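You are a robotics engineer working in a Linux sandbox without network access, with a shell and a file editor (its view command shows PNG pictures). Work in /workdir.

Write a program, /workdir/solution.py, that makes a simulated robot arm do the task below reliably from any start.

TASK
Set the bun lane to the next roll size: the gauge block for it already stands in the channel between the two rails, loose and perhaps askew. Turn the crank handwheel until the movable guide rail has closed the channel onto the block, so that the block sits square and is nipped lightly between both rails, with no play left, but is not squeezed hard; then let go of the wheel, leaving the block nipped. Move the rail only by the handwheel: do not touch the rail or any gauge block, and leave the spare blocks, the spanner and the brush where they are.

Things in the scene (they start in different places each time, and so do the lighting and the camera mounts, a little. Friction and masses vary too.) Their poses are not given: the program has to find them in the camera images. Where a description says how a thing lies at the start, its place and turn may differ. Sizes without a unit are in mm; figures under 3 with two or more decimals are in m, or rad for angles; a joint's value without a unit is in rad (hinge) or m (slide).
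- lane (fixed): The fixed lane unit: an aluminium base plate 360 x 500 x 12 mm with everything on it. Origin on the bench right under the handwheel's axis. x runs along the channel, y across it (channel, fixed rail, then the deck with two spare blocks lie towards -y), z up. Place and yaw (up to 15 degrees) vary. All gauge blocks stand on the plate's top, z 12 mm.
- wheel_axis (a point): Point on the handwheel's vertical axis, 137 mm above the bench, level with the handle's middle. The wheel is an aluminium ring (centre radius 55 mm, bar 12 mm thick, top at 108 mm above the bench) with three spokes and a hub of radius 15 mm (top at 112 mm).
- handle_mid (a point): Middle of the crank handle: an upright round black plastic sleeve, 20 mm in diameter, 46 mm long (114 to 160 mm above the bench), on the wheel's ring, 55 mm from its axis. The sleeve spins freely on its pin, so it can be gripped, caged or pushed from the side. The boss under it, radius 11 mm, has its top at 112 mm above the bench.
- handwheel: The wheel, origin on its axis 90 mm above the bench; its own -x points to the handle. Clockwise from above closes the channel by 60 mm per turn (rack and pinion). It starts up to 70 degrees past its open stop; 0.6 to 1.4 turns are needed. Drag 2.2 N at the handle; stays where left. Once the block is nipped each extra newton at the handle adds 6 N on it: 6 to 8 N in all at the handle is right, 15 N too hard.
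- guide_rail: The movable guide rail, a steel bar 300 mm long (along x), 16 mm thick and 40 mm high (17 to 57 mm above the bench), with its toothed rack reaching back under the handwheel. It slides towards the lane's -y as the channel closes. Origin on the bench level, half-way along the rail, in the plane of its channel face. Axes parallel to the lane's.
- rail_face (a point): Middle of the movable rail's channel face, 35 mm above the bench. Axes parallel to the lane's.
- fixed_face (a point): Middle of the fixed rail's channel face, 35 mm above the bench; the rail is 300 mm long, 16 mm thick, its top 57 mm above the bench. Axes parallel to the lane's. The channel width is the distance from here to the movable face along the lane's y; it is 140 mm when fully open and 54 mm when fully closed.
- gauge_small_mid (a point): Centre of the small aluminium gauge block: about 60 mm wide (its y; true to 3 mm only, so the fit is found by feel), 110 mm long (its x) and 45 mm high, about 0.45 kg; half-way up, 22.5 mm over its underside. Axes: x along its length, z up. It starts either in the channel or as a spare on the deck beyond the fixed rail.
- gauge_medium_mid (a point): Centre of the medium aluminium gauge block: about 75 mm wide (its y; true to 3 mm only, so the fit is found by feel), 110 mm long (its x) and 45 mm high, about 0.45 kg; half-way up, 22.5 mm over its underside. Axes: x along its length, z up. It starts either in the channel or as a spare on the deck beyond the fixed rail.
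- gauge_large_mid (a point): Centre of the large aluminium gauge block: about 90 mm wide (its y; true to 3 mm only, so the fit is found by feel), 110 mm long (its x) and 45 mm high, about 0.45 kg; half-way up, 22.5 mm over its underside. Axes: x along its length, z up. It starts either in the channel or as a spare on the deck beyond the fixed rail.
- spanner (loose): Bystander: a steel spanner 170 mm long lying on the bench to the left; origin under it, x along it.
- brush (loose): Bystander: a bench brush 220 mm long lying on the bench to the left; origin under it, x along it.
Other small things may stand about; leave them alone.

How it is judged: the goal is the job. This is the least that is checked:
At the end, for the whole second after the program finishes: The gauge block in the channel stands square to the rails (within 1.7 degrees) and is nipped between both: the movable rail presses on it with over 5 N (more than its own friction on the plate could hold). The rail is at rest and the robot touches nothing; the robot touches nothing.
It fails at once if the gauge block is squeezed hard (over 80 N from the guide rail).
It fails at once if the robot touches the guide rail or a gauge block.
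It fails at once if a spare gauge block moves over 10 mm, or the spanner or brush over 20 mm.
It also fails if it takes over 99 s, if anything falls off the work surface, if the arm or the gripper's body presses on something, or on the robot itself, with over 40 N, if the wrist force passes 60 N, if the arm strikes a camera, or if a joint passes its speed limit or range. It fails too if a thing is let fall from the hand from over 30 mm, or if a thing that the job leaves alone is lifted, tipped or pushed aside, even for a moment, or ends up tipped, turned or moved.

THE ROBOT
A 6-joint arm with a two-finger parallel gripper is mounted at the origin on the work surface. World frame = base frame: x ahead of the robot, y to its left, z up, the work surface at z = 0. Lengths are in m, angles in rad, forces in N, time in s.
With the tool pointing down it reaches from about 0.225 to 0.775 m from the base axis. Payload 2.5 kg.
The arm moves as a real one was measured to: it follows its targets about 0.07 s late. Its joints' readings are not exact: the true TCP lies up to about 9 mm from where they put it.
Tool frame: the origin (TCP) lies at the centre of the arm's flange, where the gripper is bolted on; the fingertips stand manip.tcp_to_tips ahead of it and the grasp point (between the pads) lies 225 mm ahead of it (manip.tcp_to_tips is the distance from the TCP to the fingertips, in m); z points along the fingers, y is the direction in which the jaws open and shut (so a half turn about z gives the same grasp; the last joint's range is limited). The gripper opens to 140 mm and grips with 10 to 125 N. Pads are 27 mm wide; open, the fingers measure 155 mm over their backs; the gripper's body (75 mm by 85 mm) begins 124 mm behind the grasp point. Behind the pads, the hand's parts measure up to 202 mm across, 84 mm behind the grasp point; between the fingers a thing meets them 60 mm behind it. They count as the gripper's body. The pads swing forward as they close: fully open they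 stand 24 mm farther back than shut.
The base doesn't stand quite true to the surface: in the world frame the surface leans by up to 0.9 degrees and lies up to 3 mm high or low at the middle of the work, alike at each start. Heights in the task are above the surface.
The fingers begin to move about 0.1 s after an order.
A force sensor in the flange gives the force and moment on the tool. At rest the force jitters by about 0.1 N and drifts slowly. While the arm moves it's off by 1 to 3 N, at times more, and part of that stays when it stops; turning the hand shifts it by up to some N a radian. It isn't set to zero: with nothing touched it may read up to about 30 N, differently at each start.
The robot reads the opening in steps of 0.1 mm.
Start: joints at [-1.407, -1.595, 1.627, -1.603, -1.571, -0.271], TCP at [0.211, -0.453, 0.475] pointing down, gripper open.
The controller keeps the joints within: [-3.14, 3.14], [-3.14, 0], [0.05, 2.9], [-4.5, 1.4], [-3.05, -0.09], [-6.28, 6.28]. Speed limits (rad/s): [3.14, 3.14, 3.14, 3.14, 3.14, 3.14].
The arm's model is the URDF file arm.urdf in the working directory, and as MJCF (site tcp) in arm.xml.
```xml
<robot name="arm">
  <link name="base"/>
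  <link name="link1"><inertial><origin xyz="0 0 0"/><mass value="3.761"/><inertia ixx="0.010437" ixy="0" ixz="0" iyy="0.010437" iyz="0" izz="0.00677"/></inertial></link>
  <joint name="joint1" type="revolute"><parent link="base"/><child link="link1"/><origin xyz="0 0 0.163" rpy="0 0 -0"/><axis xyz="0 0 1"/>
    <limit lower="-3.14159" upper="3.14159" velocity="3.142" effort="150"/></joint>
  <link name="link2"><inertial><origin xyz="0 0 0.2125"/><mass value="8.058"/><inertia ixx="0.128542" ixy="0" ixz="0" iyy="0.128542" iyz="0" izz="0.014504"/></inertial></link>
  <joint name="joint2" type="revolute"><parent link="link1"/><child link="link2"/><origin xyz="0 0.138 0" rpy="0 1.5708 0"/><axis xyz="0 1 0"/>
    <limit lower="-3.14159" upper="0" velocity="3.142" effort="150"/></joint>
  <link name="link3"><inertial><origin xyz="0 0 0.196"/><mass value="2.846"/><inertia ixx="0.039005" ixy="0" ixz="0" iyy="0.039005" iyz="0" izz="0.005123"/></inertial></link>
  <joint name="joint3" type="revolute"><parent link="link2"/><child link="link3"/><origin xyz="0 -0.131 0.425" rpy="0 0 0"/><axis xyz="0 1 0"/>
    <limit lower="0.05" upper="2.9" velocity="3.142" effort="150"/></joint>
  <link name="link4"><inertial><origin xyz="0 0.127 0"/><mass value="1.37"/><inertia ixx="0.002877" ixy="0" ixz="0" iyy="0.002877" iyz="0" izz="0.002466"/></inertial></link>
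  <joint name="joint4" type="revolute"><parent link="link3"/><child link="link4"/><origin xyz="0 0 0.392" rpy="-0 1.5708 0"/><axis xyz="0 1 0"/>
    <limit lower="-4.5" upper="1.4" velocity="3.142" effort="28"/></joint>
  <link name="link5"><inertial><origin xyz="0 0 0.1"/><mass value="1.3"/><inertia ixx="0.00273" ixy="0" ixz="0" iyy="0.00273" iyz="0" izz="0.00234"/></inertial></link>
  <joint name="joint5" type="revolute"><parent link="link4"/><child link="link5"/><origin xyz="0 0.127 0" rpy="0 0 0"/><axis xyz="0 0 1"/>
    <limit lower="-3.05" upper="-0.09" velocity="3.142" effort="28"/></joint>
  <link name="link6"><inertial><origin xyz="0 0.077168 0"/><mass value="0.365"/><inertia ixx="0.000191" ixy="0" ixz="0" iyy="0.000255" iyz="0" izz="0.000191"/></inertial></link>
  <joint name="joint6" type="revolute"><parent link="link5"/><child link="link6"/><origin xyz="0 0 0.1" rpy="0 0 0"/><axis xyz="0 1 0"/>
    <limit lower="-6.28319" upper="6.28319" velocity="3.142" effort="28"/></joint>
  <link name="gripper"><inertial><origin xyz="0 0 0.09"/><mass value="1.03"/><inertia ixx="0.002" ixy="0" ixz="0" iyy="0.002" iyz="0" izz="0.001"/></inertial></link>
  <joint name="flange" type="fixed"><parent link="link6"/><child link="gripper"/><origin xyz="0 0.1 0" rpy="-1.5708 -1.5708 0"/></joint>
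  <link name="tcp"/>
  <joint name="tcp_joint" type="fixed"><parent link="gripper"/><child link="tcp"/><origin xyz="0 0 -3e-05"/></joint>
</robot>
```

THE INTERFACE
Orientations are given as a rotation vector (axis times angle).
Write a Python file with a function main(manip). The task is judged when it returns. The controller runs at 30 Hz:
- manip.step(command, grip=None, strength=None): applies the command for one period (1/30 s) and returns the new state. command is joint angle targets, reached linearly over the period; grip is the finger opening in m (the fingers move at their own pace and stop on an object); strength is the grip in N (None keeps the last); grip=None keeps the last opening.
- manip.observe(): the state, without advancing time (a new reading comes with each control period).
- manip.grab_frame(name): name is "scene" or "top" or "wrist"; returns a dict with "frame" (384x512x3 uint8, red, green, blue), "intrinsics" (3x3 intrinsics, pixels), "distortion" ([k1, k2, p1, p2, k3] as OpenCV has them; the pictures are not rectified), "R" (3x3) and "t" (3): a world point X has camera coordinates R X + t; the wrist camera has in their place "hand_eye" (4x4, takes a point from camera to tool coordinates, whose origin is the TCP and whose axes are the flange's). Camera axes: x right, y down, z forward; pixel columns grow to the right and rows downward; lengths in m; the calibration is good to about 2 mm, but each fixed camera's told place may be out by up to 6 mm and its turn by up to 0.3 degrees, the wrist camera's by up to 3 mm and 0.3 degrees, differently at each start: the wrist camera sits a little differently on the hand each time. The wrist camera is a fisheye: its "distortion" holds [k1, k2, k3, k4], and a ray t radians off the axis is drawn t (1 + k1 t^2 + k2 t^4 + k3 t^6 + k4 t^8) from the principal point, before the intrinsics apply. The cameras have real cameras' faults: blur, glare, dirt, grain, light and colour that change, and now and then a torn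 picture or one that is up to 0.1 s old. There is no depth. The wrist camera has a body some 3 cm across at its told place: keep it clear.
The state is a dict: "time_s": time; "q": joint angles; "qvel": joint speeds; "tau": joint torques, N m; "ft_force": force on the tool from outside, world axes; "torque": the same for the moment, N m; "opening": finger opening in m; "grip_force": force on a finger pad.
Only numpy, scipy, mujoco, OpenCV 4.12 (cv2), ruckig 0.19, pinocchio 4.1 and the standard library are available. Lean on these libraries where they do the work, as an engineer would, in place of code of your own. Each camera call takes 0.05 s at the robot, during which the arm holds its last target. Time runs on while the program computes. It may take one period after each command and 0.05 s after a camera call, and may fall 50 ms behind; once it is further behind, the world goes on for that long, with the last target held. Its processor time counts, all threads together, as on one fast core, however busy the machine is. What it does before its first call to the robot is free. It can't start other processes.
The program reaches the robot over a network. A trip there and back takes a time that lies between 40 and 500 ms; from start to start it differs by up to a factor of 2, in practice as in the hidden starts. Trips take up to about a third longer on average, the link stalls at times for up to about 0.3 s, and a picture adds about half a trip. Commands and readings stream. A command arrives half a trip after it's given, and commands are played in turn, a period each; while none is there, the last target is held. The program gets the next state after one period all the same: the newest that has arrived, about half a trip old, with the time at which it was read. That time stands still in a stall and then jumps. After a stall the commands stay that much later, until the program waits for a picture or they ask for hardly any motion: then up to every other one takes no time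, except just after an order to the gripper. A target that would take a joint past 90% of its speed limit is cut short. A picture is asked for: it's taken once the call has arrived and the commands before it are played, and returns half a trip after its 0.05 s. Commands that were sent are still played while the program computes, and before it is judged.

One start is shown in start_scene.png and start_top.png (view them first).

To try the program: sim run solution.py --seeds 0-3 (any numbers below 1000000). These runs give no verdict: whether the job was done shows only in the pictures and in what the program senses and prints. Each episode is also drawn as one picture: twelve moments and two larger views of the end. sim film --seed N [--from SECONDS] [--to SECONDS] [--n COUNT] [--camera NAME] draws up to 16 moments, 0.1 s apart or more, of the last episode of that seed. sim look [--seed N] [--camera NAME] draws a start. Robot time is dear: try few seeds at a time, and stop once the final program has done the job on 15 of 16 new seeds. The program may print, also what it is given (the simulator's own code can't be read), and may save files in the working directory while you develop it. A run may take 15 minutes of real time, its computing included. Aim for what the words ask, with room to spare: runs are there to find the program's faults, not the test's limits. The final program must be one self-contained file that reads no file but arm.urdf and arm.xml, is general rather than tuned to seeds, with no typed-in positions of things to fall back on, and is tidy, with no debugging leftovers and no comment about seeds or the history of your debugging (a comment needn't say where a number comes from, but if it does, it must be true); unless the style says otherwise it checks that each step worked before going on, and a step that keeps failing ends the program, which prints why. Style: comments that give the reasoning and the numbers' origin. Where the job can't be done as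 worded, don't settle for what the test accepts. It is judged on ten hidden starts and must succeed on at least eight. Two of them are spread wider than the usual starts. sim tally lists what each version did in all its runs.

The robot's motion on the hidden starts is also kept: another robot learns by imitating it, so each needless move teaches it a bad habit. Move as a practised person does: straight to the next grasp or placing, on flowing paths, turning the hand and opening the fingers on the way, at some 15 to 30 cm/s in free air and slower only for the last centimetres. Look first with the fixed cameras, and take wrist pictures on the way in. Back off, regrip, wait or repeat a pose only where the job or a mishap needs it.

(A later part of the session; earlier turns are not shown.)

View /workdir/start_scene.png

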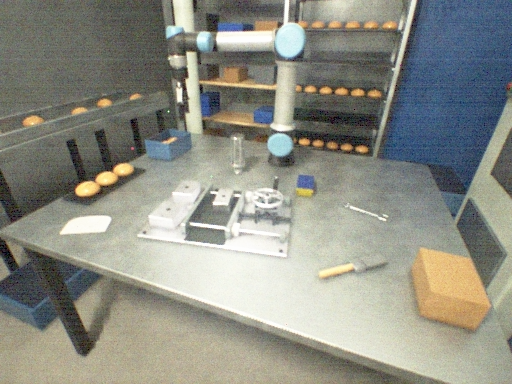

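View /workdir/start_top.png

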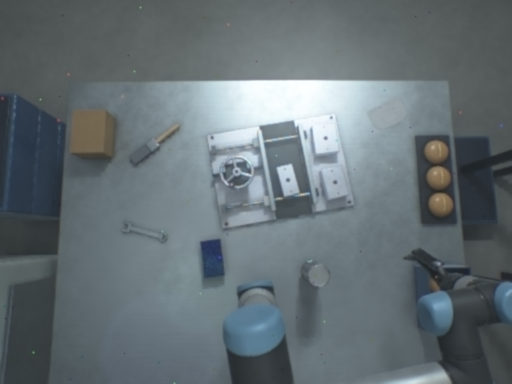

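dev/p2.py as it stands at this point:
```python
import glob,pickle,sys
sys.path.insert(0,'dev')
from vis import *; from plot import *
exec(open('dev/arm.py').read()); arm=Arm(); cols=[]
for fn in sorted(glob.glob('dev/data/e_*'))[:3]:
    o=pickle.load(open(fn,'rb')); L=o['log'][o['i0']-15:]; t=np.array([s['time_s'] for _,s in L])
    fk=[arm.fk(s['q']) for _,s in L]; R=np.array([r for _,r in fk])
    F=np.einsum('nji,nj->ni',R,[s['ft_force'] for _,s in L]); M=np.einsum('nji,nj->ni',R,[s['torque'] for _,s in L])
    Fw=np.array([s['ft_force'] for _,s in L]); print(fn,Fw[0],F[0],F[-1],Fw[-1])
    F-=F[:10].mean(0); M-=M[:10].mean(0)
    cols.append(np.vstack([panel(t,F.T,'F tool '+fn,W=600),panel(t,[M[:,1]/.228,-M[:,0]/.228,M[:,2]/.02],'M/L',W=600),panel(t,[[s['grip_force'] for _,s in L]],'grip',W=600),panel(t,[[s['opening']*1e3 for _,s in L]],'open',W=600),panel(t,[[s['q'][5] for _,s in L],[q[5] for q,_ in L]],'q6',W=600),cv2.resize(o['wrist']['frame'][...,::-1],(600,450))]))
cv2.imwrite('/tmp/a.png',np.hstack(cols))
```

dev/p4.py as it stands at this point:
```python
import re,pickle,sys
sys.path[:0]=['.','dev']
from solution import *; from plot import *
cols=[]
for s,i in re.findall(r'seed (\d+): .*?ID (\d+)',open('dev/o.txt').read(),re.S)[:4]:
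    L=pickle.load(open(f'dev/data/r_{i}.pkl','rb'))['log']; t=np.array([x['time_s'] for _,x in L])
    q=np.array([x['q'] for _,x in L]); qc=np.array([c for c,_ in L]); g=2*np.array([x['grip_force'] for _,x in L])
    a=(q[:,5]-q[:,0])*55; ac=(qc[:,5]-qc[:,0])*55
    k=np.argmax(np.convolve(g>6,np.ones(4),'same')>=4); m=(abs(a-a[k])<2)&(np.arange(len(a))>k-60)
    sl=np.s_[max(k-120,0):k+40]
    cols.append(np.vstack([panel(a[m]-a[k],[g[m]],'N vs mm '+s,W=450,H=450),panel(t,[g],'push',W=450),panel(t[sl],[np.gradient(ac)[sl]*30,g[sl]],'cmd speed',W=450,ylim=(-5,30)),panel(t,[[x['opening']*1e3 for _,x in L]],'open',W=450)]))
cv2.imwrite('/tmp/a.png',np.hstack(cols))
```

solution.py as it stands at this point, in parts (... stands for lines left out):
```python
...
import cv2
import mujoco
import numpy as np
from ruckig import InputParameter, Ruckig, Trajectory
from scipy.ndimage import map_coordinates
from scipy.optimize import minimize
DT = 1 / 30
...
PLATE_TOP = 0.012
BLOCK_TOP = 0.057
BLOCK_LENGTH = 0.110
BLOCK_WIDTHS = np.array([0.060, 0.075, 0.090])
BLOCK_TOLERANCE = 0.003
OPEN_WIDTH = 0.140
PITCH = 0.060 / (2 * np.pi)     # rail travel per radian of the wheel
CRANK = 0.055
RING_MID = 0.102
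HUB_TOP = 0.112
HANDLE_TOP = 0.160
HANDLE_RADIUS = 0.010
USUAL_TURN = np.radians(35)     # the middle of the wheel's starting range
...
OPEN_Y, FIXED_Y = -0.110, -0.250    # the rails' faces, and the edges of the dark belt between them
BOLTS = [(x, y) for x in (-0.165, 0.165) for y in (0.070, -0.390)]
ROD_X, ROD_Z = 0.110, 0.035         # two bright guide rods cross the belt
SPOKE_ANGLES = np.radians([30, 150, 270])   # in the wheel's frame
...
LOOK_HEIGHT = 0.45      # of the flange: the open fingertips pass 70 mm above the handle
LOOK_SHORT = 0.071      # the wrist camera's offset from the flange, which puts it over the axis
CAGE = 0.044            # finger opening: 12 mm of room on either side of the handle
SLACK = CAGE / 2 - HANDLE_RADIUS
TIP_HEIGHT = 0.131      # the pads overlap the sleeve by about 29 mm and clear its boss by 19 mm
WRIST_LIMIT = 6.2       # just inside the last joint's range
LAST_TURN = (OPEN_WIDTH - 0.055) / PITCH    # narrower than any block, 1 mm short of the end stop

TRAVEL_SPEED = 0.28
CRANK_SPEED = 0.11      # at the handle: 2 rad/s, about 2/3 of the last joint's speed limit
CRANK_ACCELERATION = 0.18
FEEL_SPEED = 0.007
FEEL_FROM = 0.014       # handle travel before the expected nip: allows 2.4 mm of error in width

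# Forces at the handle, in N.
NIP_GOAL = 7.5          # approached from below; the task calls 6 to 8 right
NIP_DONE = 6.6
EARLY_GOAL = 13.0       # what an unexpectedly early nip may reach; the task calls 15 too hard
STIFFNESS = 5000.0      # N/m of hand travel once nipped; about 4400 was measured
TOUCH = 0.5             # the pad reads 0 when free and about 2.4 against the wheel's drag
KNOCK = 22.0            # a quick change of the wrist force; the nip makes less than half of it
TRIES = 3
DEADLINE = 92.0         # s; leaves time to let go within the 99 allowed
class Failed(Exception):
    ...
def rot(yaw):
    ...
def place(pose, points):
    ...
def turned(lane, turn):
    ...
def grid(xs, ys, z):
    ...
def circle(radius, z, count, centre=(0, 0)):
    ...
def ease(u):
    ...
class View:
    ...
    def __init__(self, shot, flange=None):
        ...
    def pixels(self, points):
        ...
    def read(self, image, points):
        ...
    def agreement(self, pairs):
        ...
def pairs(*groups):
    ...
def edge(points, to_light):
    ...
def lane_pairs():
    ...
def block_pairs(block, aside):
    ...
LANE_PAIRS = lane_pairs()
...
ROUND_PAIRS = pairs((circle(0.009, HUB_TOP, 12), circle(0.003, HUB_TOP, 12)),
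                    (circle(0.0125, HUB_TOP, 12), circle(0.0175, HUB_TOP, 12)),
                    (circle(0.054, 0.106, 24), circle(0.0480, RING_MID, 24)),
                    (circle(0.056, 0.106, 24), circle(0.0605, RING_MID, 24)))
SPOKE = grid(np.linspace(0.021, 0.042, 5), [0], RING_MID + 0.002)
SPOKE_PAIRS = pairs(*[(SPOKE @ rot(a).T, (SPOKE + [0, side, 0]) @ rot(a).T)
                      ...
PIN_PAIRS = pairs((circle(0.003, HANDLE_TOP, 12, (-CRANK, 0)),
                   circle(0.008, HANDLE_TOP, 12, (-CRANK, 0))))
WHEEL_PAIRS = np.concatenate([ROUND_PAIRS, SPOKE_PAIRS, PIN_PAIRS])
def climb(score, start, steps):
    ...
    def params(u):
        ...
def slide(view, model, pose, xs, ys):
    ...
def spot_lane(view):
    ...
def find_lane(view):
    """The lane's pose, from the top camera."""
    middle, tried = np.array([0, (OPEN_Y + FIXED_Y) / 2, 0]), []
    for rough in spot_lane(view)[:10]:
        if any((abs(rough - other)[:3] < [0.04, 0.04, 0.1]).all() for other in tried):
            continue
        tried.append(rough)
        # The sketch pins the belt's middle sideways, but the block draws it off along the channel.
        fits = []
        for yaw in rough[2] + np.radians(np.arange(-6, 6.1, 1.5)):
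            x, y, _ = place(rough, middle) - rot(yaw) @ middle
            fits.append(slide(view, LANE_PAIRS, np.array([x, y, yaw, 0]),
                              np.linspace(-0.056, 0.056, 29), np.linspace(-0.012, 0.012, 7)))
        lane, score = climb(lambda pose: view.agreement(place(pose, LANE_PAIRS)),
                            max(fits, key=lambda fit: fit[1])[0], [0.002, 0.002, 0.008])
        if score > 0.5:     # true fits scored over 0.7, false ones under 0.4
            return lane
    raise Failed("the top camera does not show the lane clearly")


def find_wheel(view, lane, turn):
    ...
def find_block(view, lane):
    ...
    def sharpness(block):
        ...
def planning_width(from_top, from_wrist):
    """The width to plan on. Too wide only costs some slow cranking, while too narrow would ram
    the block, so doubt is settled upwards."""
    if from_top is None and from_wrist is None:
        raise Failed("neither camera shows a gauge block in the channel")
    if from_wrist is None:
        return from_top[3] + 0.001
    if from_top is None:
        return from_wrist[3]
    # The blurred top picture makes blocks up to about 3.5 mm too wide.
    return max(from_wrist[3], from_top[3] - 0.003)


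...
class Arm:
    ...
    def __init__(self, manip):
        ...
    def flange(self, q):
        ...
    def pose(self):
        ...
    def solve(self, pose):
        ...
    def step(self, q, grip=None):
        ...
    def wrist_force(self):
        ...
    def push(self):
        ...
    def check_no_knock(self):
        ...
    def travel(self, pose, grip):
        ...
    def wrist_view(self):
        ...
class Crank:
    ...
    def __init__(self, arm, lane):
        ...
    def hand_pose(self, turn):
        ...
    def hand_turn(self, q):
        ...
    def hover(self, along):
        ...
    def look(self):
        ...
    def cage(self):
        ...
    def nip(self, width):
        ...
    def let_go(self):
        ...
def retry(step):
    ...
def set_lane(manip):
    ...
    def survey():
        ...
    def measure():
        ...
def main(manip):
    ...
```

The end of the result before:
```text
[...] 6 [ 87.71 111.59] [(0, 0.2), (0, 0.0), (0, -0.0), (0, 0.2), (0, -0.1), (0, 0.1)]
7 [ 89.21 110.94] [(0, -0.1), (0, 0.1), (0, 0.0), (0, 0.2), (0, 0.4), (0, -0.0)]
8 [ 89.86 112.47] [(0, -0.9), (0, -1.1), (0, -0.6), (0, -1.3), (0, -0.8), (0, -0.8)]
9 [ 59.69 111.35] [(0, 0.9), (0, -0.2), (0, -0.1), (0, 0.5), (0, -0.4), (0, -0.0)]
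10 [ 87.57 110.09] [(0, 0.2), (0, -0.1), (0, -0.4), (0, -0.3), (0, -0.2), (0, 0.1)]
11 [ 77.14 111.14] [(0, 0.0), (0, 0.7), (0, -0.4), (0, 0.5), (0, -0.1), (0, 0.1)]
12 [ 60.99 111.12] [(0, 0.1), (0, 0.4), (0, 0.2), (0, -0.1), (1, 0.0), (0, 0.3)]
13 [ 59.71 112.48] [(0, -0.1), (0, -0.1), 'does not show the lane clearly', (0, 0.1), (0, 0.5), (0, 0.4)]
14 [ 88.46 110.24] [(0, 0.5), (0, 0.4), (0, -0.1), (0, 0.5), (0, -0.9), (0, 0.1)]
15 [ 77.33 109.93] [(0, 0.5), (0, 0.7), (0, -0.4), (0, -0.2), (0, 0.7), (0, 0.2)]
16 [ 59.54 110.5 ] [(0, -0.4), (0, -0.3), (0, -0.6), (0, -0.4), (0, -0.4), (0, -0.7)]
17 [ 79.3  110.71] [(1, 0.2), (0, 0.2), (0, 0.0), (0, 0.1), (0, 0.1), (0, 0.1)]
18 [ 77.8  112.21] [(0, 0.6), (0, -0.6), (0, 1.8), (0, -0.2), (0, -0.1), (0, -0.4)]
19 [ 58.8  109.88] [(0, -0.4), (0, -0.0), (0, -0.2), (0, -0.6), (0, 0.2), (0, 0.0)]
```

```bash
cd /workdir; cat > dev/t6.py <<'E'
exec(open('dev/t5.py').read().split("dw=lambda")[0])
n=0
for s in (3,13,11,2,14,6):
    f=load(s)['fr']['top'][0]; v=View(f); l0=find_lane(v)
    for k in range(30):
        g=spoil(f,v.pixels(place(l0,[0,-.1,0])),40); yaw=rng.uniform(-.45,.45); p=np.array([rng.uniform(.4,.7),rng.uniform(-.15,.3),yaw,0])
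        Rw=rot(l0[2]-yaw); tw=np.r_[l0[:2],0]-Rw@np.r_[p[:2],0]; g['R']=f['R']@Rw; g['t']=f['R']@tw+f['t']; vs=View(g)
        try: l=find_lane(vs); assert np.linalg.norm(l-p)<.01,(l,p)
        except Failed as e:
            r=spot_lane(vs); print(s,p,'true score',vs.agreement(place(p,LANE_PAIRS)),(r[:4]-p)[:,:3].tolist().__repr__()[:0],np.round(r[:4]-p,2)[:,:3].tolist()); ims.append(g['frame'][...,::-1])
if ims: cv2.imwrite('/tmp/a.png',np.hstack(ims[:3]))
E
OMP_NUM_THREADS=1 python dev/t6.py
```

```text
3 [ 0.44  0.12 -0.39  0.  ] true score 0.4896925  [[-0.0, -0.0, -0.03], [-0.01, -0.0, 0.03], [0.01, -0.01, -0.08], [-0.02, 0.01, 0.08]]
13 [ 0.53  0.09 -0.05  0.  ] true score 0.5669952  [[0.07, -0.0, -0.01], [0.06, -0.0, 0.05], [0.08, -0.0, -0.06], [0.05, 0.0, 0.1]]
13 [ 0.69  0.15 -0.03  0.  ] true score 0.45669004  [[0.02, -0.0, 0.03], [0.01, 0.0, -0.02], [0.02, 0.0, 0.09], [0.03, 0.0, 0.14]]
11 [ 0.49 -0.   -0.17  0.  ] true score 0.46837908  [[0.0, -0.0, -0.04], [-0.01, 0.0, 0.01], [0.01, -0.0, -0.09], [-0.02, -0.0, 0.07]]
```

```bash
cd /workdir; python - <<'E'
s=open('solution.py').read()
def rep(a,b):
    global s
    assert s.count(a)==1,a
    s=s.replace(a,b)
rep("np.linspace(-0.056, 0.056, 29)","np.linspace(-0.076, 0.076, 39)")
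rep("        if score > 0.5:     # true fits scored over 0.7, false ones under 0.4","        if score > 0.42:    # true fits usually score over 0.7, false ones under 0.4")
open('solution.py','w').write(s)
E
cat > dev/faults.py <<'E'
def EXTRA(m):
    global WRIST_LIMIT
    keep={}
    if MODE=='miss':
        cg=Crank.cage
        def cage(self):
            if 'n' not in keep:
                keep['n']=1; self.lane=self.lane+np.r_[(rot(self.lane[2]-self.turn)@[0,.04,0])[:2],0,0]*0+[0,0,0,.055]
            else: print('lane',self.lane,np.degrees(self.turn))
            cg(self)
        hv=Crank.hover
        def hover(self,a): self.lane[3]=0; hv(self,a)
        Crank.cage=cage; Crank.hover=hover
    if MODE=='slow':
        WRIST_LIMIT=5.5; st=m.step; buf=[]
        def step(q,grip=None): buf.append(st(q,grip)); return buf[max(0,len(buf)-14)]
        m.step=step
    init=Crank.__init__
    def ini(self,*a): init(self,*a); keep['c']=self; print('askew',self.askew)
    Crank.__init__=ini
    _main(m); c=keep['c']; print('peak push',max(2*s['grip_force'] for _,s in m.log[-60:]))
    c.hover(0.); t=c.turn; v=c.look(); print('turn felt/seen',np.degrees([t,c.turn]))
E
for m in miss slow; do (cat solution.py dev/wrap.py dev/faults.py; echo "MODE='$m'") > dev/run_$m.py; done
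sim run dev/run_miss.py --seeds 16 | tee dev/o.txt; sim run dev/run_slow.py --seeds 12 | tee -a dev/o.txt
python - <<'E'
import re,pickle,cv2,numpy as np
cv2.imwrite('/tmp/a.png',np.vstack([np.hstack([cv2.resize(x[1]['frame'][110:300,160:350,::-1],None,fx=4,fy=4,interpolation=cv2.INTER_CUBIC) for x in (lambda s:(s[1],s[-1]))(pickle.load(open(f'dev/data/r_{i}.pkl','rb'))['shots'])]) for i in re.findall(r'ID (\d+)',open('dev/o.txt').read())]))
E
```

View /tmp/a.png

```text
seed 16: ran (24.47 s, 0.4 s of it while the program computed)
  peaks (forces smoothed over 0.04 s; joint_speed as a share of its limit): {'wrist_N': 10.2, 'joint_speed': 0.7}
  printed:
    askew 0.0
    Trying again: the handle is not between the fingers.
    lane [ 0.6205772   0.10068658 -0.0750435   0.00286884] 12.190503055445518
    Block nipped with 9.0 N at the handle; it looked 56.6 mm wide and the channel closed to 58.0 mm.
    peak push 8.969776332378387
    turn felt/seen [491.83001707 491.05299698]
    ID 494692
seed 16 drawn, picture: /workdir/pics/film_35_16.png
1 run
seed 12: ran (25.17 s, 0.54 s of it while the program computed)
  peaks (forces smoothed over 0.04 s; joint_speed as a share of its limit): {'wrist_N': 8.65, 'joint_speed': 0.71}
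  printed:
    askew 0.5619599449188541
    Block nipped with 6.7 N at the handle; it looked 58.0 mm wide and the channel closed to 57.9 mm.
    peak push 7.119552791118622
    turn felt/seen [492.43397214 489.64586967]
    ID 389269
seed 12 drawn, picture: /workdir/pics/film_36_12.png
1 run
```

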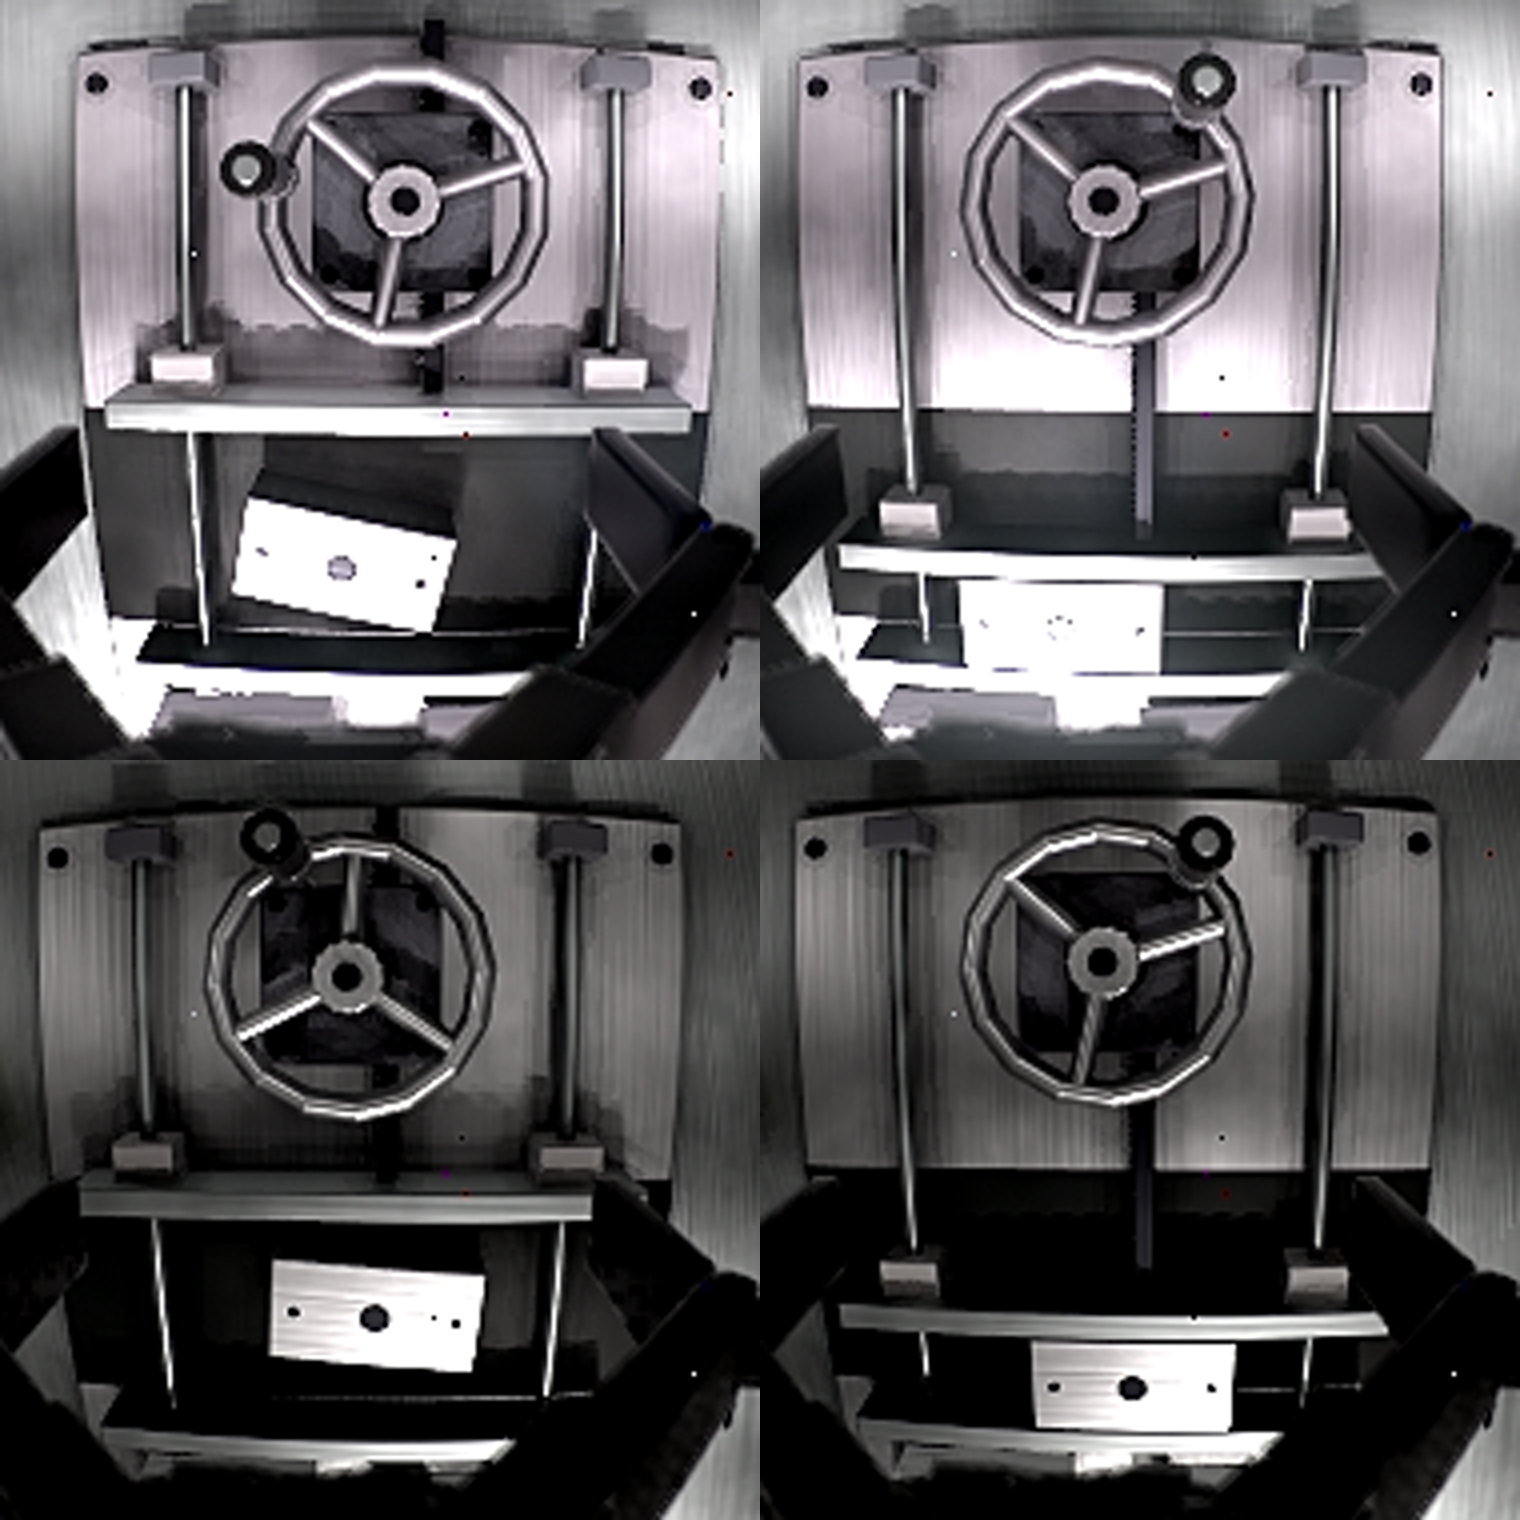

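```bash
cd /workdir; python - <<'E'
s=open('solution.py').read()
def rep(a,b):
    global s
    assert s.count(a)==1,a
    s=s.replace(a,b)
rep('''    # The blurred top picture makes blocks up to about 3.5 mm too wide.
    return max(from_wrist[3], from_top[3] - 0.003)''','''    # Against the felt width, the blurred top picture reads 1.5 mm too wide on average.
    return max(from_wrist[3], from_top[3] - 0.0015)''')
rep("return from_top[3] + 0.001","return from_top[3]")
rep("FEEL_FROM = 0.014       # handle travel before the expected nip: allows 2.4 mm of error in width","FEEL_FROM = 0.016       # handle travel before the expected nip: allows 2.8 mm of error in width")
open('solution.py','w').write(s)
E
cat solution.py; awk 'length>100' solution.py
```

```text
"""Close the bun lane onto its gauge block by turning the crank handwheel.

1. The top camera gives the lane's place and the block's rough width.
2. One wrist picture on the way in gives the wheel's turn, the block's width to a millimetre or
   two, and the wheel's place in the arm's own coordinates, which cancels most of the arm's and
   the top camera's errors.
3. The fingers go down on either side of the handle without gripping it, and the hand turns with
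   the wheel, so that the trailing pad pushes the sleeve along its circle. The sleeve is free to
   roll across the pad: an error in the circle's centre causes no fight with the wheel's bearing,
   and the pad's force is the turning force.
4. The hand cranks briskly to just short of the nip, feels for it, eases off and lifts away.

Lengths are in m and angles in rad. A pose is (x, y, yaw, z). The wheel's "turn" is counted
clockwise from its open stop, where the handle points along the lane's -x.
"""
import cv2
import mujoco
import numpy as np
from ruckig import InputParameter, Ruckig, Trajectory
from scipy.ndimage import map_coordinates
from scipy.optimize import minimize

DT = 1 / 30

# From the task's description.
PLATE_TOP = 0.012
BLOCK_TOP = 0.057
BLOCK_LENGTH = 0.110
BLOCK_WIDTHS = np.array([0.060, 0.075, 0.090])
BLOCK_TOLERANCE = 0.003
OPEN_WIDTH = 0.140
PITCH = 0.060 / (2 * np.pi)     # rail travel per radian of the wheel
CRANK = 0.055
RING_MID = 0.102
HUB_TOP = 0.112
HANDLE_TOP = 0.160
HANDLE_RADIUS = 0.010
USUAL_TURN = np.radians(35)     # the middle of the wheel's starting range

# Measured in rectified camera pictures, in the lane's frame.
OPEN_Y, FIXED_Y = -0.110, -0.250    # the rails' faces, and the edges of the dark belt between them
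BOLTS = [(x, y) for x in (-0.165, 0.165) for y in (0.070, -0.390)]
ROD_X, ROD_Z = 0.110, 0.035         # two bright guide rods cross the belt
SPOKE_ANGLES = np.radians([30, 150, 270])   # in the wheel's frame

# The hand at the wheel.
LOOK_HEIGHT = 0.45      # of the flange: the open fingertips pass 70 mm above the handle
LOOK_SHORT = 0.071      # the wrist camera's offset from the flange, which puts it over the axis
CAGE = 0.044            # finger opening: 12 mm of room on either side of the handle
SLACK = CAGE / 2 - HANDLE_RADIUS
TIP_HEIGHT = 0.131      # the pads overlap the sleeve by about 29 mm and clear its boss by 19 mm
WRIST_LIMIT = 6.2       # just inside the last joint's range
LAST_TURN = (OPEN_WIDTH - 0.055) / PITCH    # narrower than any block, 1 mm short of the end stop

TRAVEL_SPEED = 0.28
CRANK_SPEED = 0.11      # at the handle: 2 rad/s, about 2/3 of the last joint's speed limit
CRANK_ACCELERATION = 0.18
FEEL_SPEED = 0.007
FEEL_FROM = 0.016       # handle travel before the expected nip: allows 2.8 mm of error in width

# Forces at the handle, in N.
NIP_GOAL = 7.5          # approached from below; the task calls 6 to 8 right
NIP_DONE = 6.6
EARLY_GOAL = 13.0       # what an unexpectedly early nip may reach; the task calls 15 too hard
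STIFFNESS = 5000.0      # N/m of hand travel once nipped; about 4400 was measured
TOUCH = 0.5             # the pad reads 0 when free and about 2.4 against the wheel's drag
KNOCK = 22.0            # a quick change of the wrist force; the nip makes less than half of it

TRIES = 3
DEADLINE = 92.0         # s; leaves time to let go within the 99 allowed


class Failed(Exception):
    """A step did not work; the message says why."""


# ---------------------------------------------------------------------------------- geometry

def rot(yaw):
    c, s = np.cos(yaw), np.sin(yaw)
    return np.array([[c, -s, 0], [s, c, 0], [0, 0, 1]])


def place(pose, points):
    """Take points from the frame at `pose` to its parent frame."""
    return np.asarray(points) @ rot(pose[2]).T + [pose[0], pose[1], pose[3]]


def turned(lane, turn):
    """The wheel's pose at this turn."""
    return lane - [0, 0, turn, 0]


def grid(xs, ys, z):
    return np.stack(np.meshgrid(xs, ys, [z], indexing="ij"), -1).reshape(-1, 3)


def circle(radius, z, count, centre=(0, 0)):
    a = np.arange(count) * 2 * np.pi / count
    return np.c_[centre[0] + radius * np.cos(a), centre[1] + radius * np.sin(a), np.full(count, z)]


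def ease(u):
    """Minimum-jerk progress from 0 to 1."""
    u = np.clip(u, 0, 1)
    return u ** 3 * (10 - 15 * u + 6 * u * u)


# ------------------------------------------------------------------------------------ vision
# A thing is modelled as pairs of points, one lighter than the other, and fitted by moving the
# pairs until the picture agrees. Only neighbouring points are compared, so the fit does not
# depend on the light's level or colour.

class View:
    """A grey picture that can be read at points of the world."""

    def __init__(self, shot, flange=None):
        self.K, self.k = shot["intrinsics"], np.asarray(shot["distortion"])
        self.fisheye = flange is not None
        if self.fisheye:
            to_camera = np.linalg.inv(flange @ shot["hand_eye"])
            self.R, self.t = to_camera[:3, :3], to_camera[:3, 3]
        else:
            self.R, self.t = shot["R"], shot["t"]
        self.grey = cv2.GaussianBlur(shot["frame"].astype(np.float32).mean(2), (0, 0), 0.6)
        self.log = np.log(self.grey + 8)    # the offset keeps the grain in black parts small

    def pixels(self, points):
        c = points @ self.R.T + self.t
        xy = c[..., :2] / c[..., 2:]
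        r2, k = (xy ** 2).sum(-1, keepdims=True), self.k
        if self.fisheye:
            r = np.sqrt(r2) + 1e-12
            t = np.arctan(r)
            xy = xy * t * np.polyval([*k[::-1], 1], t * t) / r
        else:   # the fixed cameras have no tangential distortion
            xy = xy * np.polyval([k[4], k[1], k[0], 1], r2)
        return xy * np.diag(self.K)[:2] + self.K[:2, 2]

    def read(self, image, points):
        uv = self.pixels(points)
        return map_coordinates(image, [uv[..., 1], uv[..., 0]], order=1, mode="nearest")

    def agreement(self, pairs):
        """From -1 to 1 for pairs shaped (..., n, 2, 3); tanh stops glints from dominating."""
        level = self.read(self.log, pairs)
        return np.tanh((level[..., 0] - level[..., 1]) / 0.3).mean(-1)


def pairs(*groups):
    """Join groups of (light points, dark points)."""
    return np.concatenate([np.stack(group, 1) for group in groups])


def edge(points, to_light):
    return points + to_light, points - to_light


def lane_pairs():
    """What the top camera shows of the lane: belt, rods, bolts, the wheel's ring and hub."""
    ends = [-0.176, -0.169, -0.162, 0.168, 0.176]   # where the belt reaches past the rails
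    groups = [edge(grid(ends, [OPEN_Y], PLATE_TOP), [0, 0.004, 0]),
              edge(grid(ends[:3], [FIXED_Y], PLATE_TOP), [0, -0.004, 0]),
              (circle(0.054, 0.105, 18), circle(0.043, 0.105, 18)),
              (circle(0.011, HUB_TOP, 6), circle(0, HUB_TOP, 6))]
    groups += [(circle(0.010, 0.014, 8, bolt), circle(0, 0.014, 8, bolt)) for bolt in BOLTS]
    for side in (-1, 1):
        belt_end = grid([side * 0.180], np.linspace(-0.235, -0.125, 8), PLATE_TOP)
        rod = grid([side * ROD_X], np.linspace(-0.235, -0.135, 6), ROD_Z)
        groups += [edge(belt_end, [side * 0.004, 0, 0]),
                   (rod, rod + [0.009, 0, 0]), (rod, rod - [0.009, 0, 0])]
    return pairs(*groups)


def block_pairs(block, aside):
    """The outline of the block's light top face; `block` is (x, y, yaw, width, length)."""
    x, y, yaw, width, length = block
    along, groups = np.linspace(-0.42, 0.42, 12), []
    for side in (-1, 1):
        groups += [edge(grid(along * length, [side * width / 2], BLOCK_TOP), [0, -side * aside, 0]),
                   edge(grid([side * length / 2], along * width, BLOCK_TOP), [-side * aside, 0, 0])]
    return place((x, y, yaw, 0), pairs(*groups))


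LANE_PAIRS = lane_pairs()
# The finer detail that the wrist camera shows: a light hub round a dark shaft, a ring and spokes
# that are darker at their rims, and a light pin in the black sleeve.
ROUND_PAIRS = pairs((circle(0.009, HUB_TOP, 12), circle(0.003, HUB_TOP, 12)),
                    (circle(0.0125, HUB_TOP, 12), circle(0.0175, HUB_TOP, 12)),
                    (circle(0.054, 0.106, 24), circle(0.0480, RING_MID, 24)),
                    (circle(0.056, 0.106, 24), circle(0.0605, RING_MID, 24)))
SPOKE = grid(np.linspace(0.021, 0.042, 5), [0], RING_MID + 0.002)
SPOKE_PAIRS = pairs(*[(SPOKE @ rot(a).T, (SPOKE + [0, side, 0]) @ rot(a).T)
                      for a in SPOKE_ANGLES for side in (-0.006, 0.006)])
PIN_PAIRS = pairs((circle(0.003, HANDLE_TOP, 12, (-CRANK, 0)),
                   circle(0.008, HANDLE_TOP, 12, (-CRANK, 0))))
WHEEL_PAIRS = np.concatenate([ROUND_PAIRS, SPOKE_PAIRS, PIN_PAIRS])


def climb(score, start, steps):
    """Maximise locally over the leading len(steps) parameters; returns them all and the score."""
    n = len(steps)

    def params(u):
        return start + np.pad(u * steps, (0, len(start) - n))

    best = minimize(lambda u: -score(params(u)), np.zeros(n), method="Nelder-Mead",
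                    options={"initial_simplex": np.vstack([np.zeros(n), np.eye(n)]),
                             "xatol": 0.05, "fatol": 1e-3, "maxfev": 60 * n})
    return params(best.x), -best.fun


def slide(view, model, pose, xs, ys):
    """The best of a grid of shifts along the pose's own axes, and its score."""
    shifts = grid(xs, ys, 0) @ rot(pose[2]).T
    scores = view.agreement(place(pose, model) + shifts[:, None, None])
    return pose + np.r_[shifts[scores.argmax(), :2], 0, 0], scores.max()


def spot_lane(view):
    """Rough lane poses, best first: a sketch of it matched against a plan of the bench."""
    cell = 0.006
    xs, ys = np.arange(0.05, 1.0, cell), np.arange(-0.8, 0.6, cell)
    plan = view.read(view.log, grid(xs, ys, ROD_Z)).reshape(len(xs), -1)
    x, y = np.meshgrid(np.arange(-0.174, 0.175, cell), np.arange(-0.404, 0.085, cell),
                       indexing="ij")
    sketch = np.ones(x.shape, np.float32)
    belt = (y > FIXED_Y) & (y < OPEN_Y - 0.005)
    sketch[belt] = 0
    sketch[belt & (abs(abs(x) - ROD_X) < 0.005)] = 0.7
    sketch[(abs(x) < 0.06) & (abs(y + 0.182) < 0.036)] = 0.8    # the block, somewhere about here
    sketch[np.hypot(x + 0.012, y) < 0.045] = 0.55               # the dark gearbox under the wheel
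    plan, sketch = (cv2.GaussianBlur(a, (0, 0), 0.8) - cv2.GaussianBlur(a, (0, 0), 8)
                    for a in (plan, sketch))
    size, found = plan.shape[::-1], []
    for yaw in range(-30, 31, 3):
        turn = cv2.getRotationMatrix2D((size[0] / 2, size[1] / 2), -yaw, 1)
        match = cv2.matchTemplate(cv2.warpAffine(plan, turn, size), sketch, cv2.TM_CCOEFF_NORMED)
        _, score, _, (col, row) = cv2.minMaxLoc(match)
        col, row = cv2.invertAffineTransform(turn) @ [col - y[0, 0] / cell, row - x[0, 0] / cell, 1]
        found.append((score, xs[0] + row * cell, ys[0] + col * cell, np.radians(yaw), 0))
    return np.array(sorted(found, reverse=True))[:, 1:]


def find_lane(view):
    """The lane's pose, from the top camera."""
    middle, tried = np.array([0, (OPEN_Y + FIXED_Y) / 2, 0]), []
    for rough in spot_lane(view)[:10]:
        if any((abs(rough - other)[:3] < [0.04, 0.04, 0.1]).all() for other in tried):
            continue
        tried.append(rough)
        # The sketch pins the belt's middle sideways, but the block draws it off along the channel.
        fits = []
        for yaw in rough[2] + np.radians(np.arange(-6, 6.1, 1.5)):
            x, y, _ = place(rough, middle) - rot(yaw) @ middle
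            fits.append(slide(view, LANE_PAIRS, np.array([x, y, yaw, 0]),
                              np.linspace(-0.076, 0.076, 39), np.linspace(-0.012, 0.012, 7)))
        lane, score = climb(lambda pose: view.agreement(place(pose, LANE_PAIRS)),
                            max(fits, key=lambda fit: fit[1])[0], [0.002, 0.002, 0.008])
        if score > 0.42:    # true fits usually score over 0.7, false ones under 0.4
            return lane
    raise Failed("the top camera does not show the lane clearly")


def find_wheel(view, lane, turn):
    """The lane's pose with place and height corrected, and the wheel's turn, from the wrist
    camera. The spokes repeat every 120 degrees, so `turn` must be right to within 60."""
    span = np.linspace(-0.030, 0.030, 31)   # the top camera's and the arm's errors together
    centred, _ = slide(view, ROUND_PAIRS, lane, span, span)
    wheels = [turned(centred, turn + offset) for offset in np.radians(np.arange(-60, 60, 2))]
    scores = view.agreement(np.array([place(wheel, SPOKE_PAIRS) for wheel in wheels]))
    wheel, score = climb(lambda pose: view.agreement(place(pose, WHEEL_PAIRS)),
                         wheels[scores.argmax()], [0.001, 0.001, 0.02, 0.004])
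    spokes = view.agreement(place(wheel, SPOKE_PAIRS))
    if score < 0.45 or spokes < 0.5 or abs(wheel[3]) > 0.02:
        raise Failed(f"the wrist camera does not show the wheel clearly (score {score:.2f}, "
                     f"spokes {spokes:.2f}, {wheel[3] * 1e3:.0f} mm off in height)")
    return turned(wheel, wheel[2] - lane[2]), lane[2] - wheel[2]


def find_block(view, lane):
    """(x, y, yaw, width, length) of the block in the channel, in the lane's frame; None if what
    shows there fits no gauge."""
    fits = []
    for width in BLOCK_WIDTHS:
        room = (OPEN_WIDTH - width) / 2
        for yaw in np.radians(np.arange(-24, 25, 8)):
            block = np.array([0, (OPEN_Y + FIXED_Y) / 2, yaw, width, BLOCK_LENGTH])
            shifted, score = slide(view, block_pairs(block, 0.005)[::2], lane,
                                   np.arange(-0.07, 0.071, 0.005), np.arange(-room, room, 0.005))
            block[:2] += (shifted - lane)[:2] @ rot(lane[2])[:2, :2]
            fits.append((block, score))

    def sharpness(block):
        # Plain grey levels here: in their logarithm a blurred edge lies on its dark side.
        level = view.read(view.grey, place(lane, block_pairs(block, 0.0025)))
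        return (level[:, 0] - level[:, 1]).mean() / 255

    block, _ = climb(sharpness, max(fits, key=lambda fit: fit[1])[0],
                     [0.002, 0.002, 0.04, 0.003, 0.003])
    # The length gets more leeway: a guide rod just beyond the block's end merges with it.
    fitting = (view.agreement(place(lane, block_pairs(block, 0.003))) > 0.5
               and abs(BLOCK_WIDTHS - block[3]).min() < BLOCK_TOLERANCE + 0.004
               and abs(block[4] - BLOCK_LENGTH) < 0.020)
    return block if fitting else None


def planning_width(from_top, from_wrist):
    """The width to plan on. Too wide only costs some slow cranking, while too narrow would ram
    the block, so doubt is settled upwards."""
    if from_top is None and from_wrist is None:
        raise Failed("neither camera shows a gauge block in the channel")
    if from_wrist is None:
        return from_top[3]
    if from_top is None:
        return from_wrist[3]
    # Against the felt width, the blurred top picture reads 1.5 mm too wide on average.
    return max(from_wrist[3], from_top[3] - 0.0015)


# ------------------------------------------------------------------------------------ motion

class Arm:
    """The arm with its tool pointing down, where the tool's yaw is joint 1 minus joint 6."""

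    def __init__(self, manip):
        self.model = mujoco.MjModel.from_xml_path("arm.xml")
        self.data = mujoco.MjData(self.model)
        self.manip = manip
        self.state = manip.observe()
        self.q = np.array(self.state["q"])      # the last command
        self.usual_force = self.wrist_force()

    def flange(self, q):
        self.data.qpos[:] = q
        mujoco.mj_kinematics(self.model, self.data)
        frame = np.eye(4)
        frame[:3, :3] = self.data.site("tcp").xmat.reshape(3, 3)
        frame[:3, 3] = self.data.site("tcp").xpos
        return frame

    def pose(self):
        """The flange's commanded pose."""
        x, y, z = self.flange(self.q)[:3, 3]
        return np.array([x, y, self.q[0] - self.q[5], z])

    def solve(self, pose):
        """Joint angles for a pose of the flange, by Newton's method from the last command."""
        q, jacobian = self.q.copy(), np.zeros((6, 6))
        wanted = rot(pose[2]) @ np.diag([1, -1, -1])
        for _ in range(50):
            q[5] = q[0] - pose[2]   # picks the right one of the wrist's whole turns
            frame = self.flange(q)
            error = np.r_[pose[[0, 1, 3]] - frame[:3, 3],
                          cv2.Rodrigues(wanted @ frame[:3, :3].T)[0].ravel()]
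            if abs(error[:3]).max() < 1e-6 and abs(error[3:]).max() < 1e-4:
                return q
            mujoco.mj_comPos(self.model, self.data)
            mujoco.mj_jacSite(self.model, self.data, jacobian[:3], jacobian[3:], 0)
            q += np.clip(np.linalg.solve(jacobian, error), -0.3, 0.3)
        raise Failed("the wheel is out of reach")

    def step(self, q, grip=None):
        self.q = q
        self.state = self.manip.step(q, grip)
        # The sensor's offset wanders as the hand turns; a 2 s average follows it.
        self.usual_force += (self.wrist_force() - self.usual_force) * DT / 2.0

    def wrist_force(self):
        """In the tool's axes, as the sensor's offset turns with the tool."""
        return self.state["ft_force"] @ self.flange(self.state["q"])[:3, :3]

    def push(self):
        """Force on the one loaded pad. The gripper reports the mean of both pads; unlike the
        wrist sensor, it has no offset and does not wander."""
        return 2 * self.state["grip_force"]

    def check_no_knock(self):
        if np.linalg.norm(self.wrist_force() - self.usual_force) > KNOCK:
            raise Failed("the hand ran into something")

    def travel(self, pose, grip):
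        """One sweep in joint space, which keeps the hand out at the wheel's distance from the
        base. A long turn of the wrist slows the sweep, so that no joint passes 2 rad/s."""
        start, end = self.q, self.solve(pose)
        length = max(np.linalg.norm((pose - self.pose())[[0, 1, 3]]),
                     abs(end - start).max() * TRAVEL_SPEED / 2.0, 0.001)
        plan, trajectory = InputParameter(1), Trajectory(1)
        plan.target_position = [length]
        plan.max_velocity, plan.max_acceleration, plan.max_jerk = [TRAVEL_SPEED], [0.7], [3.0]
        Ruckig(1).calculate(plan, trajectory)
        for t in np.arange(DT, trajectory.duration + DT, DT):
            covered = trajectory.at_time(min(t, trajectory.duration))[0][0]
            self.step(start + (end - start) * covered / length, grip)

    def wrist_view(self):
        # Settle first: the arm lags by 0.07 s and a picture can be 0.1 s old.
        for _ in range(4):
            self.step(self.q)
        return View(self.manip.grab_frame("wrist"), self.flange(self.q))


class Crank:
    """The hand's work at the wheel. `turn` is the wheel's turn as last seen or felt."""

    def __init__(self, arm, lane):
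        self.arm, self.lane, self.turn = arm, lane, USUAL_TURN
        # If the wrist's range would run out, the pad pushes a few degrees askew all the way.
        self.askew = 0.0
        self.askew = max(0.0, arm.solve(self.hand_pose(LAST_TURN))[5] - WRIST_LIMIT)

    def hand_pose(self, turn):
        """The flange's pose that has the trailing pad on the handle at this turn. The wrist
        camera points outwards: that way round, the last joint's range holds the 1.4 turns."""
        x, y, z = place(turned(self.lane, turn), [-CRANK, 0, TIP_HEIGHT])
        yaw = self.lane[2] - turn + np.pi + self.askew
        x, y, z = place((x, y, yaw, z), [0, -SLACK, self.arm.manip.tcp_to_tips])
        return np.array([x, y, yaw, z])

    def hand_turn(self, q):
        """The inverse of hand_pose: the turn to which these joint angles push the wheel."""
        return self.lane[2] + np.pi + self.askew - (q[0] - q[5])

    def hover(self, along):
        """Stop short of the handle with the camera over the wheel, `along` from its axis. With
        the hand across the lane and wide open, the channel shows between the fingers."""
        x, y, z = place(self.lane, [along, -LOOK_SHORT, LOOK_HEIGHT])
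        self.arm.travel(np.array([x, y, self.lane[2] + np.pi / 2, z]), 0.14)

    def look(self):
        view = self.arm.wrist_view()
        self.lane, self.turn = find_wheel(view, self.lane, self.turn)
        return view

    def cage(self):
        """Swing over the handle and down round it in one curve. The sideways part is over
        before the fingertips reach the handle's top, a little more than half-way down."""
        arm = self.arm
        start = arm.pose()
        way = self.hand_pose(self.turn - SLACK / CRANK) - start
        across, down = max(1.0, 0.9 * abs(way[2])), 1.1     # s; 0.9 s/rad peaks at 2.1 rad/s
        for t in np.arange(DT, across + down / 2 + DT, DT):
            sideways, downward = ease(t / across), ease((t - across) / down + 0.5)
            arm.step(arm.solve(start + way * [sideways, sideways, sideways, downward]), CAGE)
            arm.check_no_knock()

    def nip(self, width):
        """Crank until the block, seen to be this wide, is nipped; returns the handle's force.

        A command shows in the readings some 0.25 s later, and 3 mm of overrun at the handle
        would squeeze too hard. So near the nip the command may lead the last *read* position
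        only by the travel that would raise the last read force to the goal. That holds however
        slow the link is: if the readings stall, so does the hand.
        Positions here are lengths along the handle's circle.
        """
        arm = self.arm
        expected = (OPEN_WIDTH - width) / PITCH * CRANK
        earliest = expected - FEEL_FROM
        command, speed, firm_readings = self.hand_turn(arm.q) * CRANK, 0.0, 0
        while firm_readings < 4:
            read_at, push = arm.state["time_s"], arm.push()
            reached = self.hand_turn(arm.state["q"]) * CRANK
            if push > TOUCH:
                self.turn = reached / CRANK
            elif reached - self.turn * CRANK > 2 * SLACK:
                raise Failed("the handle is not between the fingers")
            if command > LAST_TURN * CRANK:
                raise Failed("the channel closed without nipping a block")
            if read_at > DEADLINE:
                raise Failed("time ran out")

            # Until the nip is nearly due or begins to be felt, a longer lead saves creeping.
            goal = np.interp(expected - reached, [0.004, 0.008], [NIP_GOAL, EARLY_GOAL])
            limit = reached + ((goal if push < 4 else NIP_GOAL) - push) / STIFFNESS
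            if push < NIP_DONE:
                limit = max(limit, earliest)
            # Braking ends 2 mm early, which lets the readings catch up without a halt.
            to_brake = max(0.0, earliest - 0.002 - command)
            speed = min(CRANK_SPEED, speed + CRANK_ACCELERATION * DT,
                        np.sqrt(FEEL_SPEED ** 2 + 2 * CRANK_ACCELERATION * to_brake),
                        max(0.0, limit - command) / (1.5 * DT))
            command += speed * DT
            arm.step(arm.solve(self.hand_pose(command / CRANK)))
            arm.check_no_knock()
            if arm.state["time_s"] > read_at:
                firm_readings = firm_readings + 1 if arm.push() >= NIP_DONE else 0
        return arm.push()

    def let_go(self):
        """Ease the pad 4 mm back and lift 40 mm clear of the handle. The load, some 2 mm of flex,
        comes off gradually and before the lift: a wheel let go with a jerk could spring back."""
        arm = self.arm
        start, turn = arm.pose(), self.hand_turn(arm.q)
        back = self.hand_pose(turn - 0.004 / CRANK) - self.hand_pose(turn)
        up = np.array([0, 0, 0, HANDLE_TOP - TIP_HEIGHT + 0.040])
        for t in np.arange(DT, 1.2 + DT, DT):
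            arm.step(arm.solve(start + back * ease(t / 0.7) + up * ease((t - 0.4) / 0.8)))


# --------------------------------------------------------------------------------------- job

def retry(step):
    for tries_left in reversed(range(TRIES)):
        try:
            return step()
        except Failed as why:
            if not tries_left:
                raise
            print(f"Trying again: {why}.")


def set_lane(manip):
    arm = Arm(manip)

    def survey():
        view = View(manip.grab_frame("top"))
        lane = find_lane(view)
        return Crank(arm, lane), find_block(view, lane)

    def measure():
        view = crank.look()
        return planning_width(block, find_block(view, crank.lane))

    crank, block = retry(survey)
    crank.hover(0.0 if block is None else block[0] / 2)     # so no finger hides the block
    width = retry(measure)

    for tries_left in reversed(range(TRIES)):
        try:
            crank.cage()
            force = crank.nip(width)
            break
        except Failed as why:
            if not tries_left or arm.state["time_s"] > DEADLINE - 15:
                raise
            print(f"Trying again: {why}.")
        finally:
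            crank.let_go()
        crank.hover(0.0)
        retry(crank.look)

    if arm.push() > TOUCH:
        raise Failed("a pad still touches something")
    # A block stuck 1.7 degrees askew would stop the rail 3.3 mm early.
    felt = OPEN_WIDTH - crank.turn * PITCH
    if felt > width + 0.0025:
        raise Failed(f"the rail met something at {felt * 1e3:.1f} mm, though the block looked "
                     f"{width * 1e3:.1f} mm wide; it may be jammed askew")
    print(f"Block nipped with {force:.1f} N at the handle; it looked {width * 1e3:.1f} mm wide "
          f"and the channel closed to {felt * 1e3:.1f} mm.")


def main(manip):
    try:
        set_lane(manip)
    except Failed as why:
        print(f"Stopped: {why}.")
```

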